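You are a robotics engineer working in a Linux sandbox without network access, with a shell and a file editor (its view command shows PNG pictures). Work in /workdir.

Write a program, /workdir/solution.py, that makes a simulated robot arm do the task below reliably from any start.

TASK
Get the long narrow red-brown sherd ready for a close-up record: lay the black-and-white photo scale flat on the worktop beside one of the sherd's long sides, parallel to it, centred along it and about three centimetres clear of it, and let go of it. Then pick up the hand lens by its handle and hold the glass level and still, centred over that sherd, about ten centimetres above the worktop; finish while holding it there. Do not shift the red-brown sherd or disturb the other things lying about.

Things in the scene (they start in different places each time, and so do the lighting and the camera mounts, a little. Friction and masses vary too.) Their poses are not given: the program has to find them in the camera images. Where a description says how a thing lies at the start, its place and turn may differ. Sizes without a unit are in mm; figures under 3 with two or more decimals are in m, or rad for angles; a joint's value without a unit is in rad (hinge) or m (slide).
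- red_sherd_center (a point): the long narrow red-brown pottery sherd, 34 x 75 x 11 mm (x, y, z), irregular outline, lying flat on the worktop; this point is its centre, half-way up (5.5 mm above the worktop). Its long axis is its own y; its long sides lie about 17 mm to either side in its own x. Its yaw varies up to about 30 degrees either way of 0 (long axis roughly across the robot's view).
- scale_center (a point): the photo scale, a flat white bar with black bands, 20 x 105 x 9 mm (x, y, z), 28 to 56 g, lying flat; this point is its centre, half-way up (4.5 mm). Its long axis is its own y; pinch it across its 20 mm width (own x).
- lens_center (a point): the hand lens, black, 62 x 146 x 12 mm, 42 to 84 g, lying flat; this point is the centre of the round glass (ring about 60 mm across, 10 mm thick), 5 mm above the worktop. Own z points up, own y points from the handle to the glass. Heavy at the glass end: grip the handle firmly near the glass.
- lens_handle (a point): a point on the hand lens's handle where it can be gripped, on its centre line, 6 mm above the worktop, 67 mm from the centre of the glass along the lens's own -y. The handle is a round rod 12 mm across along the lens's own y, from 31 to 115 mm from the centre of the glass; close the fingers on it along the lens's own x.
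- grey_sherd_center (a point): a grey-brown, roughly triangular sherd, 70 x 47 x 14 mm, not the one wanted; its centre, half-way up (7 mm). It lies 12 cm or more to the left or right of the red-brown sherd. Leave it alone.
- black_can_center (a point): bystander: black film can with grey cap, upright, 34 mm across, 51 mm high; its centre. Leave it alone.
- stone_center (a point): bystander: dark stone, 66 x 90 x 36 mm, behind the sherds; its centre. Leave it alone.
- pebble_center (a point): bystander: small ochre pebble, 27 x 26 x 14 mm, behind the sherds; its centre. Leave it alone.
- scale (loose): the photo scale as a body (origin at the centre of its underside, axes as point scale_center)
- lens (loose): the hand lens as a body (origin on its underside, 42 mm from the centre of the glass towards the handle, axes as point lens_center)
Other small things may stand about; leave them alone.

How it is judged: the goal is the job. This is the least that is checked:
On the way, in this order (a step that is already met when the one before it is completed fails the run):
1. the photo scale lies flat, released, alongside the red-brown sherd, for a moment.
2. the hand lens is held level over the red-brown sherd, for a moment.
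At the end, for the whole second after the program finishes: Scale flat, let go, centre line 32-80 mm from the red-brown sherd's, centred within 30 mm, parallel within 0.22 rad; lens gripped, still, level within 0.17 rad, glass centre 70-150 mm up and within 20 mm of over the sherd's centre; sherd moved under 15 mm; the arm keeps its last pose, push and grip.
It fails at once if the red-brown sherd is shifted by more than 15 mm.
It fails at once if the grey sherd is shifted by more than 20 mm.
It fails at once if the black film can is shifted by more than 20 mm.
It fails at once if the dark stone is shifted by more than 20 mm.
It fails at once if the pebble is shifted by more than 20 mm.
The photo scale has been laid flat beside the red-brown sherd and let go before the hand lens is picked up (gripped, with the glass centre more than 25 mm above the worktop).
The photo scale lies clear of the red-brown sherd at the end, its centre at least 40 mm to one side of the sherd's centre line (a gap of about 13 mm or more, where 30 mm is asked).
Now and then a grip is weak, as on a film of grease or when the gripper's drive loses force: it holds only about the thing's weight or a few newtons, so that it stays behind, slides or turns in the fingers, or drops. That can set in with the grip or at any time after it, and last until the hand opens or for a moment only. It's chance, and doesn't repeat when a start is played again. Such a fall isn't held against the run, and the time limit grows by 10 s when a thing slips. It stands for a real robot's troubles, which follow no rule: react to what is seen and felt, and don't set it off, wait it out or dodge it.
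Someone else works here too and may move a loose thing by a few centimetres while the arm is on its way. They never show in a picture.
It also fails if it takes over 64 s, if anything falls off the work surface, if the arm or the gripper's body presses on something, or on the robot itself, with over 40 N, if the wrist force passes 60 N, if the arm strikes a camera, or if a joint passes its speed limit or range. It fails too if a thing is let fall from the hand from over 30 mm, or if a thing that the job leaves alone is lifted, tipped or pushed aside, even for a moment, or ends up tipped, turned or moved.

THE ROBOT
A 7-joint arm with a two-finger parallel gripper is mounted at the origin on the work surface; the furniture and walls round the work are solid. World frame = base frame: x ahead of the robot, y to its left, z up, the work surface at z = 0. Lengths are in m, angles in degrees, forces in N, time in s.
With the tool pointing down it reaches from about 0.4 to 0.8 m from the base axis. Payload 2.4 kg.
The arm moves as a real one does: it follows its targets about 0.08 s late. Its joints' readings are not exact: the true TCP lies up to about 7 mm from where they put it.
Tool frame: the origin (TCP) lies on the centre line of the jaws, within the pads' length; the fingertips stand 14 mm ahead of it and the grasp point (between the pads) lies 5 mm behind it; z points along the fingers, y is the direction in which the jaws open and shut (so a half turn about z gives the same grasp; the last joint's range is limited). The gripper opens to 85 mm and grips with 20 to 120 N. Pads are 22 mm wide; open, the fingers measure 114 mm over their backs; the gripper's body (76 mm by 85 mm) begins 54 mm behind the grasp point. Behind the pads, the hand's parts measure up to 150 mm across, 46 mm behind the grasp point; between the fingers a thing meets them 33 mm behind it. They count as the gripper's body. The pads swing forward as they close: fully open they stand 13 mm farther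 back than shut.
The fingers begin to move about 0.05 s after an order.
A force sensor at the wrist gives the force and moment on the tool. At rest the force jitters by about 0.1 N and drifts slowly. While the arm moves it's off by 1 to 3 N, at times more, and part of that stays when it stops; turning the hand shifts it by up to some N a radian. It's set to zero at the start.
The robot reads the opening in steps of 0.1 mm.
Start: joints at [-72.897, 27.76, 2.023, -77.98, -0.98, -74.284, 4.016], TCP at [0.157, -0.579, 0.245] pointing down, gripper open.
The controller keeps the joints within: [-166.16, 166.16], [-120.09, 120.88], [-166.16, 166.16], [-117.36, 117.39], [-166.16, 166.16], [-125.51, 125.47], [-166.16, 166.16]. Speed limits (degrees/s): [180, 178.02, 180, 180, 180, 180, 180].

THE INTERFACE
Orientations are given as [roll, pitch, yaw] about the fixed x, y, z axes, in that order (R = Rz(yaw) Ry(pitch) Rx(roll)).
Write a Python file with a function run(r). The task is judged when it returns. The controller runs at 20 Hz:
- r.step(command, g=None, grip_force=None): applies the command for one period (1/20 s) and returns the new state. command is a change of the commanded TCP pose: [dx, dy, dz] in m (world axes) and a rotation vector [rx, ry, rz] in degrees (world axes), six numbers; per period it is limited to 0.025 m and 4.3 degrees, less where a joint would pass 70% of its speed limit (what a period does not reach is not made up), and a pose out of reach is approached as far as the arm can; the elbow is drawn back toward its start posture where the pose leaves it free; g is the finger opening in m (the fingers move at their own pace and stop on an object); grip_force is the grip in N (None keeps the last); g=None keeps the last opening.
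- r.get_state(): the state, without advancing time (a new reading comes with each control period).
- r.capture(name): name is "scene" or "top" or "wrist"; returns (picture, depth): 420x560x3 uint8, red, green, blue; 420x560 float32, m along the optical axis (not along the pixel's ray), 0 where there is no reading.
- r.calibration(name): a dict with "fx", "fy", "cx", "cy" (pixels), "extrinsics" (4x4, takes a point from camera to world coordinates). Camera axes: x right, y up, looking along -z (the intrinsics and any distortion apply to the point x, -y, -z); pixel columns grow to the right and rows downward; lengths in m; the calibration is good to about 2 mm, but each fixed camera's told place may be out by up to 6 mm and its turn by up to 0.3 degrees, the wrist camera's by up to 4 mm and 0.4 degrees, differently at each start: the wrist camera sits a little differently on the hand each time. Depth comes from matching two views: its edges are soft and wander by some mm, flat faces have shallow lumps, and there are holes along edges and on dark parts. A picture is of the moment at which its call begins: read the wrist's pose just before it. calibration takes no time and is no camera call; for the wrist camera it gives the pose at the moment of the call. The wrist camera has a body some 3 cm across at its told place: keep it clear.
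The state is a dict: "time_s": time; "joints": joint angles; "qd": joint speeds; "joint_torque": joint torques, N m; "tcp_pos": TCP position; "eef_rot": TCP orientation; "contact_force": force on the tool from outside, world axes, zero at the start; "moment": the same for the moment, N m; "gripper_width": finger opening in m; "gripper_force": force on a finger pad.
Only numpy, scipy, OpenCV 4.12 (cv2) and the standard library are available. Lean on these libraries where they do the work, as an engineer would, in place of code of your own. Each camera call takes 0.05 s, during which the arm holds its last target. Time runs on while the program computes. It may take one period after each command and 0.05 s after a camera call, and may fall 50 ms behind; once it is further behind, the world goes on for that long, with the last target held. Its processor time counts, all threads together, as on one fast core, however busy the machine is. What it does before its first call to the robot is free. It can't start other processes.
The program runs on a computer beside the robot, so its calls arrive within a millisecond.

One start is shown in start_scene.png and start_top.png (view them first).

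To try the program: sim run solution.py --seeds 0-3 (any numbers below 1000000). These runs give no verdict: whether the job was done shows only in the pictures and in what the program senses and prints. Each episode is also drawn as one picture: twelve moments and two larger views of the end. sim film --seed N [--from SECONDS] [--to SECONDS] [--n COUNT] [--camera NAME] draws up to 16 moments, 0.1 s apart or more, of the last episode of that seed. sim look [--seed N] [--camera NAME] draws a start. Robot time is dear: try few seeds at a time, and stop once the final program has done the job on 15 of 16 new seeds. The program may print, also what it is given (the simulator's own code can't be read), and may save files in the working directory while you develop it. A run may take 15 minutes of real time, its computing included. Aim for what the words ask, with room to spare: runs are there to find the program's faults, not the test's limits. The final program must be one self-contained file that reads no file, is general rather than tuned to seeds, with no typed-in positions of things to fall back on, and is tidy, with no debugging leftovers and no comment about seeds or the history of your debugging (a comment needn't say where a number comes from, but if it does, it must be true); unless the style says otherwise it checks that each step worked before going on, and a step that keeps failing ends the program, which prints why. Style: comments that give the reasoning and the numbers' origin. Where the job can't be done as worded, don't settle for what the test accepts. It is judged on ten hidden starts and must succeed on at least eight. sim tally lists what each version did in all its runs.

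View /workdir/start_scene.png

View /workdir/start_top.png

```bash
cd /workdir; ls -la; sim --help; nproc; python3 -c "import matplotlib"
```

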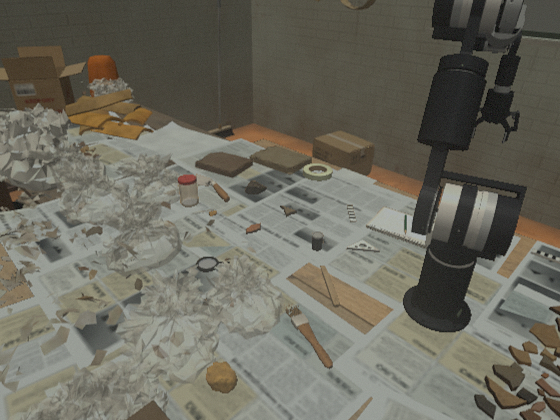

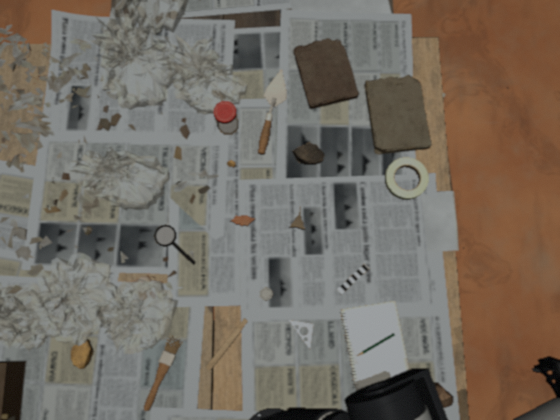

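```text
total 696
drwxr-xr-x  3 agent agent   4096 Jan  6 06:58 .
drwxr-xr-x 23 root  root    4096 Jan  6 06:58 ..
drwxr-xr-x  2 agent agent   4096 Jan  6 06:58 pics
-rw-r--r--  1 agent agent 397559 Jan  1  1970 start_scene.png
-rw-r--r--  1 agent agent 297833 Jan  1  1970 start_top.png
usage: sim [-h] {run,look,film,tally} ...

positional arguments:
  {run,look,film,tally}

options:
  -h, --help            show this help message and exit
4
Traceback (most recent call last):
  File "<string>", line 1, in <module>
    import matplotlib
ModuleNotFoundError: No module named 'matplotlib'
```

```bash
cd /workdir; for c in run look film tally; do sim $c --help; done
mkdir -p d; cat > probe.py <<'E'
import numpy as np, pickle, time
from scipy.spatial.transform import Rotation as Ro
def run(r):
    out={}
    def cap(k,n):
        s=r.get_state(); c=r.calibration(n); im,d=r.capture(n); out[k]=(im,d,c,s)
    for n in ['top','scene','wrist']: cap(n,n)
    s=r.get_state(); print(s); print({k:v[2] for k,v in out.items()})
    pickle.dump(out,open('d/p_%d.pkl'%(int(out['top'][0].sum())%100000),'wb'))
E
sim run probe.py --seeds 0-3; ls d pics
```

```text
usage: sim run [-h] [--seeds SEEDS] [--film] program

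positional arguments:
  program

options:
  -h, --help     show this help message and exit
  --seeds SEEDS
  --film
usage: sim look [-h] [--seed SEED] [--camera CAMERA]

options:
  -h, --help       show this help message and exit
  --seed SEED
  --camera CAMERA
usage: sim film [-h] [--seed SEED] [--from START] [--to STOP] [--n N]
                [--camera CAMERA]

options:
  -h, --help       show this help message and exit
  --seed SEED
  --from START
  --to STOP
  --n N
  --camera CAMERA
usage: sim tally [-h] [program]

positional arguments:
  program

options:
  -h, --help  show this help message and exit
seed 0: ran (1.45 s)
  peaks (forces smoothed over 0.04 s; joint_speed as a share of its limit): {'wrist_N': 0.02, 'joint_speed': 0.0}
  printed:
    {'time_s': 0.15, 'joints': array([-72.89757925,  27.81834069,   2.02654871, -78.02899521,
            -0.97457465, -74.2840895 ,   4.01634515]), 'qd': array([ 0.02109951,  0.12575023, -0.05844818,  0.13820651,  0.03172892,
            0.00908375, -0.03771107]), 'joint_torque': array([ 3.26473376e-02, -3.50388728e+01, -1.54271847e+00,  1.42438080e+01,
           -5.84836166e-01, -4.45749052e-02, -1.84071894e-02]), 'tcp_pos': array([ 0.15697796, -0.57868729,  0.24430398]), 'eef_rot': array([-1.79999998e+02,  1.14697095e-01, -7.48206195e+01]), 'contact_force': array([-0.00657422,  0.05895646, -0.0372094 ]), 'moment': array([ 0.00178335, -0.0102386 ,  0.00963435]), 'gripper_force': 0.0, 'gripper_width': 0.085384}
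    {'top': {'fx': 485.6050949071483, 'fy': 485.6050949071483, 'cx': 276.1552136331585, 'cy': 216.5582823044492, 'extrinsics': array([[ 0.00257374,  0.98096931, -0.19414581,  0.30664824],
           [-0.99999377,  0.00299352,  0.00186885,  0.01386204],
           [ 0.00241446,  0.19413979,  0.9809709 ,  1.33885789],
           [ 0.        ,  0.        ,  0.        ,  1.        ]])}, 'scene': {'fx': 402.46464764199715, 'fy': 402.46464764199715, 'cx': 279.30549211971226, 'cy': 207.00611669191676, 'extrinsics': array([[-0.73744765,  0.32579555, -0.59163183, -0.23661295],
           [-0.67499434, -0.38602315,  0.62878356,  0.79216857],
           [-0.02352869,  0.8630431 ,  0.50458202,  0.69536979],
           [ 0.        ,  0.        ,  0.        ,  1.        ]])}, 'wrist': {'fx': 332.76165260848467, 'fy': 332.76165260848467, 'cx': 279.32071789350823, 'cy': 205.98582602487355, 'extrinsics': array([[-9.65083359e-01,  2.51704215e-01,  7.25196383e-02,
             1.88124935e-01],
           [-2.61942589e-01, -9.26898886e-01, -2.68783434e-01,
            -6.42828101e-01],
           [-4.35551353e-04, -2.78394402e-01,  9.60466745e-01,
             3.71664238e-01],
           [ 0.00000000e+00,  0.00000000e+00,  0.00000000e+00,
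             1.00000000e+00]])}}
seed 1: ran (1.45 s)
  peaks (forces smoothed over 0.04 s; joint_speed as a share of its limit): {'wrist_N': 0.02, 'joint_speed': 0.0}
  printed:
    {'time_s': 0.15, 'joints': array([-72.89754642,  27.81830774,   2.02647115, -78.02869569,
            -0.97465587, -74.28411449,   4.01643145]), 'qd': array([-0.08676789, -0.02911088,  0.05681164,  0.00403721, -0.00146484,
           -0.00549914, -0.06681753]), 'joint_torque': array([-5.20542076e-03, -3.49962362e+01, -1.56097663e+00,  1.42272553e+01,
           -6.34858552e-01, -4.99445855e-03,  2.31198553e-02]), 'tcp_pos': array([ 0.1569778 , -0.57868938,  0.24430649]), 'eef_rot': array([ 1.79999906e+02,  1.14383599e-01, -7.48207245e+01]), 'contact_force': array([0.04802454, 0.00563963, 0.00075064]), 'moment': array([-0.01257065, -0.00637941,  0.00230204]), 'gripper_force': 0.0, 'gripper_width': 0.085384}
    {'top': {'fx': 485.6050949071483, 'fy': 485.6050949071483, 'cx': 276.1552136331585, 'cy': 216.5582823044492, 'extrinsics': array([[-0.0190444 ,  0.98525314, -0.17003991,  0.30642447],
           [-0.99981264, -0.0181775 ,  0.00665369,  0.00317144],
           [ 0.00346467,  0.17013476,  0.98541471,  1.33437414],
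           [ 0.        ,  0.        ,  0.        ,  1.        ]])}, 'scene': {'fx': 402.46464764199715, 'fy': 402.46464764199715, 'cx': 279.30549211971226, 'cy': 207.00611669191676, 'extrinsics': array([[-0.71147285,  0.35189301, -0.60825792, -0.22044185],
           [-0.70269586, -0.3624184 ,  0.61226745,  0.81055341],
           [-0.00499123,  0.86303199,  0.50512461,  0.69803894],
           [ 0.        ,  0.        ,  0.        ,  1.        ]])}, 'wrist': {'fx': 332.76165260848467, 'fy': 332.76165260848467, 'cx': 279.32071789350823, 'cy': 205.98582602487355, 'extrinsics': array([[-9.65083359e-01,  2.51704215e-01,  7.25196383e-02,
             1.88129356e-01],
           [-2.61942589e-01, -9.26898886e-01, -2.68783434e-01,
            -6.42827374e-01],
           [-4.35551353e-04, -2.78394402e-01,  9.60466745e-01,
             3.71664214e-01],
           [ 0.00000000e+00,  0.00000000e+00,  0.00000000e+00,
             1.00000000e+00]])}}
seed 2: ran (1.45 s)
  peaks (forces smoothed over 0.04 s; joint_speed as a share of its limit): {'wrist_N': 0.02, 'joint_speed': 0.0}
  printed:
    {'time_s': 0.15, 'joints': array([-72.89753193,  27.81827126,   2.02650241, -78.02898856,
            -0.97466637, -74.28427158,   4.01631389]), 'qd': array([ 0.09715353, -0.07568382,  0.02476681, -0.21574944, -0.09911978,
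            0.06264141,  0.11640148]), 'joint_torque': array([-4.73657684e-03, -3.50155102e+01, -1.57181477e+00,  1.42556348e+01,
           -6.31142130e-01,  2.12821382e-02, -3.47527328e-02]), 'tcp_pos': array([ 0.15697728, -0.57868656,  0.24430486]), 'eef_rot': array([ 1.79999882e+02,  1.14795842e-01, -7.48205572e+01]), 'contact_force': array([-0.02912535,  0.00226034,  0.01988904]), 'moment': array([0.01084641, 0.00588942, 0.0066957 ]), 'gripper_force': 0.0, 'gripper_width': 0.085384}
    {'top': {'fx': 485.6050949071483, 'fy': 485.6050949071483, 'cx': 276.1552136331585, 'cy': 216.5582823044492, 'extrinsics': array([[-0.02895626,  0.98148113, -0.18935768,  0.29269639],
           [-0.9995458 , -0.03001347, -0.00271734, -0.00435312],
           [-0.0083503 ,  0.18919299,  0.98190442,  1.36324311],
           [ 0.        ,  0.        ,  0.        ,  1.        ]])}, 'scene': {'fx': 402.46464764199715, 'fy': 402.46464764199715, 'cx': 279.30549211971226, 'cy': 207.00611669191676, 'extrinsics': array([[-0.71747068,  0.35515081, -0.59925263, -0.24127791],
           [-0.69658762, -0.36427866,  0.61811548,  0.7918686 ],
           [ 0.00122927,  0.8609117 ,  0.50875292,  0.70396196],
           [ 0.        ,  0.        ,  0.        ,  1.        ]])}, 'wrist': {'fx': 332.76165260848467, 'fy': 332.76165260848467, 'cx': 279.32071789350823, 'cy': 205.98582602487355, 'extrinsics': array([[-9.65083359e-01,  2.51704215e-01,  7.25196383e-02,
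             1.88132195e-01],
           [-2.61942589e-01, -9.26898886e-01, -2.68783434e-01,
            -6.42824310e-01],
           [-4.35551353e-04, -2.78394402e-01,  9.60466745e-01,
             3.71665046e-01],
           [ 0.00000000e+00,  0.00000000e+00,  0.00000000e+00,
             1.00000000e+00]])}}
seed 3: ran (1.45 s)
  peaks (forces smoothed over 0.04 s; joint_speed as a share of its limit): {'wrist_N': 0.02, 'joint_speed': 0.0}
  printed:
    {'time_s': 0.15, 'joints': array([-72.89746755,  27.81821473,   2.02669827, -78.02897891,
            -0.97450997, -74.28422699,   4.01641076]), 'qd': array([ 0.04804258,  0.06164118, -0.06840099,  0.01611622, -0.02880757,
           -0.05475998,  0.00804952]), 'joint_torque': array([ 1.52914145e-02, -3.50373432e+01, -1.58714410e+00,  1.42184426e+01,
           -6.13699269e-01, -8.15490582e-03,  4.07571323e-02]), 'tcp_pos': array([ 0.15698062, -0.57868614,  0.24430524]), 'eef_rot': array([-1.79999871e+02,  1.14698755e-01, -7.48204588e+01]), 'contact_force': array([ 0.01228439, -0.02424773, -0.05087321]), 'moment': array([ 0.01176846, -0.01186681, -0.0084886 ]), 'gripper_force': 0.0, 'gripper_width': 0.085384}
    {'top': {'fx': 485.6050949071483, 'fy': 485.6050949071483, 'cx': 276.1552136331585, 'cy': 216.5582823044492, 'extrinsics': array([[-0.01231373,  0.98413323, -0.17700327,  0.3079467 ],
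           [-0.99991162, -0.01300639, -0.00275352, -0.00477924],
           [-0.00501201,  0.17695372,  0.98420641,  1.35816001],
           [ 0.        ,  0.        ,  0.        ,  1.        ]])}, 'scene': {'fx': 402.46464764199715, 'fy': 402.46464764199715, 'cx': 279.30549211971226, 'cy': 207.00611669191676, 'extrinsics': array([[-0.70551894,  0.3692657 , -0.60488501, -0.23172492],
           [-0.7083957 , -0.3428198 ,  0.61696849,  0.80354473],
           [ 0.02045875,  0.86378089,  0.50345209,  0.70822596],
           [ 0.        ,  0.        ,  0.        ,  1.        ]])}, 'wrist': {'fx': 332.76165260848467, 'fy': 332.76165260848467, 'cx': 279.32071789350823, 'cy': 205.98582602487355, 'extrinsics': array([[-9.65083359e-01,  2.51704215e-01,  7.25196383e-02,
             1.88127187e-01],
           [-2.61942589e-01, -9.26898886e-01, -2.68783434e-01,
            -6.42828077e-01],
           [-4.35551353e-04, -2.78394402e-01,  9.60466745e-01,
             3.71664113e-01],
           [ 0.00000000e+00,  0.00000000e+00,  0.00000000e+00,
             1.00000000e+00]])}}
4 run
d:
p_51356.pkl
p_54753.pkl
p_73336.pkl
p_86235.pkl

pics:
```

```bash
cd /workdir; cat > v.py <<'E'
import pickle,glob,cv2,numpy as np
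from scipy.spatial.transform import Rotation as Ro
def ortho(im,d,c,x0,x1,y0,y1,res,z=0.005):
    xs=np.arange(x1,x0,-res); ys=np.arange(y1,y0,-res)
    Y,X=np.meshgrid(ys,xs); P=np.stack([X,Y,np.full_like(X,z)],-1)
    T=c['extrinsics']; p=(P-T[:3,3])@T[:3,:3]
    u=(c['fx']*p[...,0]/-p[...,2]+c['cx']).astype('f4'); v=(c['fy']*-p[...,1]/-p[...,2]+c['cy']).astype('f4')
    vv,uu=np.indices(d.shape)
    pc=np.stack([(uu-c['cx'])/c['fx']*d,-(vv-c['cy'])/c['fy']*d,-d],-1)@T[:3,:3].T+T[:3,3]
    h=np.where(d>0,pc[...,2],np.nan).astype('f4')
    return cv2.remap(im,u,v,cv2.INTER_CUBIC),cv2.remap(h,u,v,cv2.INTER_NEAREST)
def hcol(h,lo=-.01,hi=.03):
    o=cv2.applyColorMap(np.clip((np.nan_to_num(h)-lo)/(hi-lo)*255,0,255).astype('u1'),cv2.COLORMAP_TURBO); o[np.isnan(h)]=0; return o
if __name__=='__main__':
    rows=[]
    for f in sorted(glob.glob('d/p_*')):
        o=pickle.load(open(f,'rb'))
        a,h=ortho(*o['top'][:3],.3,.8,-.45,.45,.00125)
        rows.append(np.hstack([a[...,::-1],hcol(h)]))
    cv2.imwrite('a.png',np.vstack(rows))
    im,d,c,s=o['wrist']; cv2.imwrite('b.png',np.hstack([im[...,::-1],hcol(np.where(d>0,d,np.nan),0,.5)]))
    R=Ro.from_euler('xyz',s['eef_rot'],degrees=True).as_matrix(); T=c['extrinsics']
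    print(R.T@(T[:3,3]-s['tcp_pos']),R.T@T[:3,:3])
E
python3 v.py; for s in 4 5 6 7; do sim look --seed $s --camera top; done
```

View /workdir/a.png

View /workdir/b.png

```text
[ 0.06980188 -0.01327486 -0.12750002] [[ 1.09382166e-04  9.61022029e-01  2.76471785e-01]
 [ 9.99999899e-01 -2.25752153e-04  3.89083600e-04]
 [ 4.36332011e-04  2.76471715e-01 -9.61021956e-01]]
picture: /workdir/pics/look_1.png
picture: /workdir/pics/look_2.png
picture: /workdir/pics/look_3.png
picture: /workdir/pics/look_4.png
```

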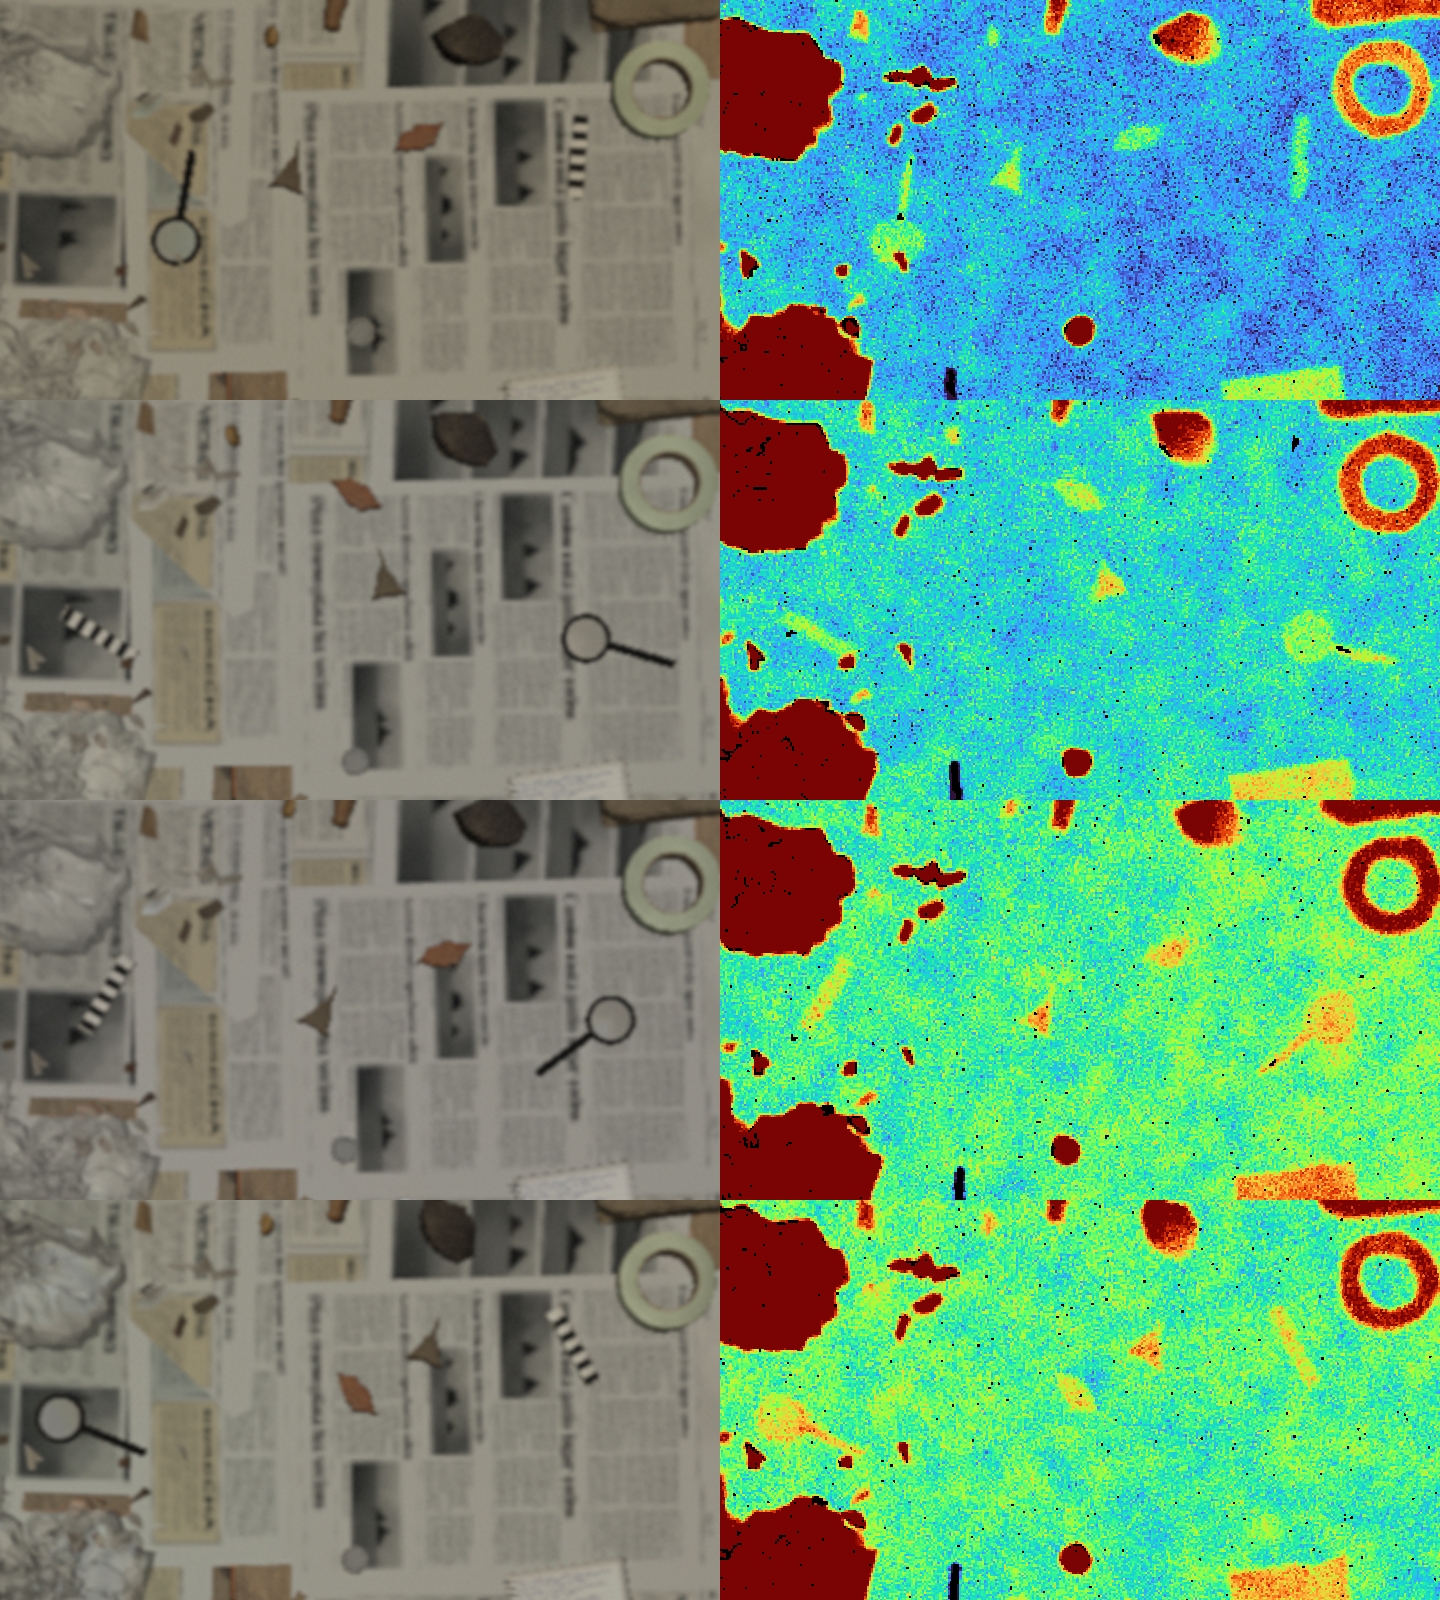

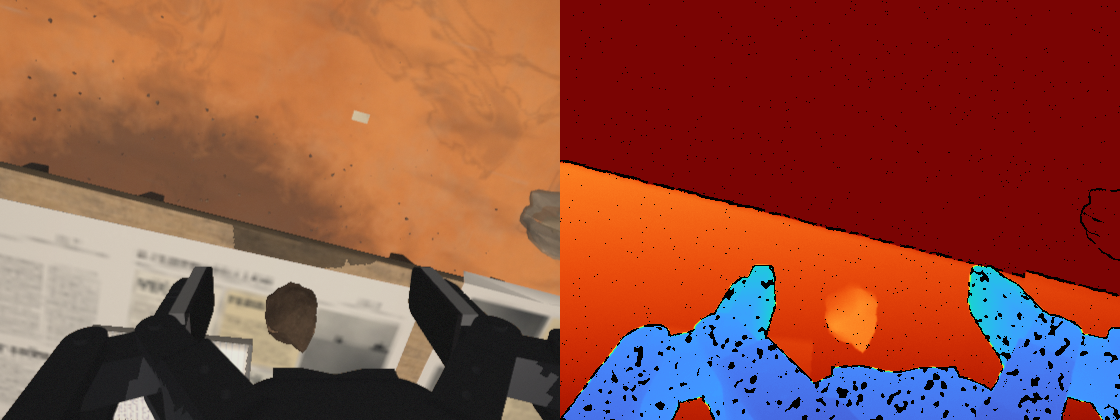

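```bash
cd /workdir; python3 -c "
import cv2,numpy as np
ims=[cv2.imread(f'pics/look_{i}.png') for i in range(1,5)]
print(ims[0].shape)
cv2.imwrite('a.png',np.vstack([np.hstack(ims[:2]),np.hstack(ims[2:])]))"
cat > probe.py <<'E'
import numpy as np, pickle, time
from scipy.spatial.transform import Rotation as Ro
def run(r):
    out={}
    def cap(k,n):
        s=r.get_state(); c=r.calibration(n); im,d=r.capture(n); out[k]=(im,d,c,s)
    s=r.get_state(); P=[s['tcp_pos'].copy(),Ro.from_euler('xyz',s['eef_rot'],degrees=True)]
    def go(p,yaw,g=None):
        R=Ro.from_euler('xyz',[180,0,yaw],degrees=True); dp=np.array(p)-P[0]; dr=(R*P[1].inv()).as_rotvec(degrees=True)
        n=int(max(np.linalg.norm(dp)/.012,np.linalg.norm(dr)/2.2,6))
        u=np.diff((1-np.cos(np.linspace(0,np.pi,n+1)))/2)
        for a in u: r.step(np.r_[dp*a,dr*a],g)
        for i in range(8): s=r.step(np.zeros(6),g)
        P[:]=np.array(p),R
        print(p,yaw,s['time_s'],s['tcp_pos'].round(4),s['eef_rot'].round(2),s['joints'].round(),s['contact_force'].round(2),s['gripper_width'])
    for n in ['top','scene']: cap(n,n)
    go([.45,-.3,.22],-30); go([.52,-.27,.18],0); cap('w0','wrist')
    go([.56,0,.18],0); cap('w1','wrist'); cap('top1','top')
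    go([.52,.3,.18],0); cap('w2','wrist')
    go([.52,.3,.18],90); cap('w3','wrist')
    go([.52,.3,.18],170,.04); cap('w4','wrist')
    go([.52,.3,.18],90,0.); go([.52,.3,.18],90,0.);cap('w5','wrist')
    pickle.dump(out,open('d/q_%d.pkl'%(int(out['top'][0].sum())%100000),'wb'))
E
sim run probe.py --seeds 0-1
cat > v2.py <<'E'
from v import *
for j,f in enumerate(sorted(glob.glob('d/q_*'))):
    o=pickle.load(open(f,'rb')); rows=[]
    for k in ['w0','w1','w2','w3','w4','w5']:
        im,d,c,s=o[k]; T=c['extrinsics'];vv,uu=np.indices(d.shape)
        pc=np.stack([(uu-c['cx'])/c['fx']*d,-(vv-c['cy'])/c['fy']*d,-d],-1)@T[:3,:3].T+T[:3,3]
        rows.append(np.vstack([im[...,::-1],hcol(np.where(d>0,pc[...,2],np.nan),-.01,.05)]))
    cv2.imwrite(f'c{j}.png',np.vstack([np.hstack(rows[:3]),np.hstack(rows[3:])]))
E
python3 v2.py
```

View /workdir/a.png

View /workdir/c0.png

View /workdir/c1.png

```text
(420, 560, 3)
seed 0: ran (15.5 s)
  peaks (forces smoothed over 0.04 s; joint_speed as a share of its limit): {'wrist_N': 1.24, 'joint_speed': 0.36}
  printed:
    [0.45, -0.3, 0.22] -30 2.15 [ 0.4498 -0.301   0.221 ] [ 1.7997e+02 -1.5000e-01 -3.0050e+01] [-38.  20.  11. -93.  -4. -67.   3.] [-1.27  0.02 -0.35] 0.085384
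    [0.52, -0.27, 0.18] 0 3.2 [ 0.5198 -0.2707  0.1816] [ 1.7995e+02 -1.3000e-01 -2.0000e-02] [-34.  27.  13. -89.  -7. -65. -19.] [-1.82 -0.93 -0.05] 0.085384
    [0.56, 0, 0.18] 0 4.75 [ 0.56   -0.0014  0.181 ] [ 1.7998e+02 -1.2000e-01 -1.1000e-01] [ -5.  24.  11. -93.  -5. -63.   8.] [-1.82 -0.92  0.09] 0.085384
    [0.52, 0.3, 0.18] 0 6.5 [0.5204 0.2987 0.1812] [ 1.7998e+02 -1.3000e-01 -9.0000e-02] [ 26.  29.  11. -85.  -6. -66.  38.] [-1.81 -0.68 -0.01] 0.085384
    [0.52, 0.3, 0.18] 90 8.95 [0.5199 0.2995 0.1813] [-1.8e+02 -9.0e-02  9.0e+01] [ 22.  28.  16. -87.  -8. -66. -50.] [-1.21 -2.96 -0.01] 0.085384
    [0.52, 0.3, 0.18] 170 11.2 [0.5201 0.2997 0.1812] [ 1.7999e+02 -8.0000e-02  1.7000e+02] [  21.   28.   18.  -87.   -9.  -66. -130.] [ 0.94 -2.36 -0.12] 0.04004
    [0.52, 0.3, 0.18] 90 13.45 [0.5203 0.3003 0.1807] [-1.8e+02 -1.3e-01  9.0e+01] [ 34.  31.  -2. -82.   1. -66. -58.] [-1.17 -2.8   0.22] 0.0
    [0.52, 0.3, 0.18] 90 14.15 [0.5199 0.2995 0.181 ] [-1.7998e+02 -1.0000e-01  8.9990e+01] [ 34.  31.  -1. -82.   1. -66. -57.] [-1.08 -2.78  0.08] 0.0
seed 1: ran (15.5 s)
  peaks (forces smoothed over 0.04 s; joint_speed as a share of its limit): {'wrist_N': 1.24, 'joint_speed': 0.36}
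  printed:
    [0.45, -0.3, 0.22] -30 2.15 [ 0.4498 -0.301   0.221 ] [ 1.7997e+02 -1.5000e-01 -3.0050e+01] [-38.  20.  11. -93.  -4. -67.   3.] [ 0.45  0.9  -0.04] 0.085384
    [0.52, -0.27, 0.18] 0 3.2 [ 0.5198 -0.2707  0.1816] [ 1.7995e+02 -1.3000e-01 -2.0000e-02] [-34.  27.  13. -89.  -7. -65. -19.] [ 0.58  1.42 -0.07] 0.085384
    [0.56, 0, 0.18] 0 4.75 [ 0.56   -0.0014  0.181 ] [ 1.7998e+02 -1.2000e-01 -1.1000e-01] [ -5.  24.  11. -93.  -5. -63.   8.] [0.48 1.49 0.08] 0.085384
    [0.52, 0.3, 0.18] 0 6.5 [0.5204 0.2987 0.1812] [ 1.7998e+02 -1.3000e-01 -9.0000e-02] [ 26.  29.  11. -85.  -6. -66.  38.] [ 0.4   1.23 -0.06] 0.085384
    [0.52, 0.3, 0.18] 90 8.95 [0.5199 0.2995 0.1813] [-1.8e+02 -9.0e-02  9.0e+01] [ 22.  28.  16. -87.  -8. -66. -50.] [-1.09  1.98 -0.04] 0.085384
    [0.52, 0.3, 0.18] 170 11.2 [0.5201 0.2997 0.1812] [ 1.7999e+02 -8.0000e-02  1.7000e+02] [  21.   28.   18.  -87.   -9.  -66. -130.] [-1.52  0.75  0.03] 0.04004
    [0.52, 0.3, 0.18] 90 13.45 [0.5203 0.3003 0.1807] [ 1.8e+02 -1.3e-01  9.0e+01] [ 34.  31.  -2. -82.   1. -66. -58.] [-0.9   1.79  0.11] 0.0
    [0.52, 0.3, 0.18] 90 14.15 [0.5199 0.2995 0.181 ] [-1.7998e+02 -9.0000e-02  8.9990e+01] [ 34.  31.  -1. -82.   1. -66. -57.] [-0.87  1.99 -0.03] 0.0
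seed 0 drawn, picture: /workdir/pics/film_6_0.png
seed 1 drawn, picture: /workdir/pics/film_6_1.png
2 run
```

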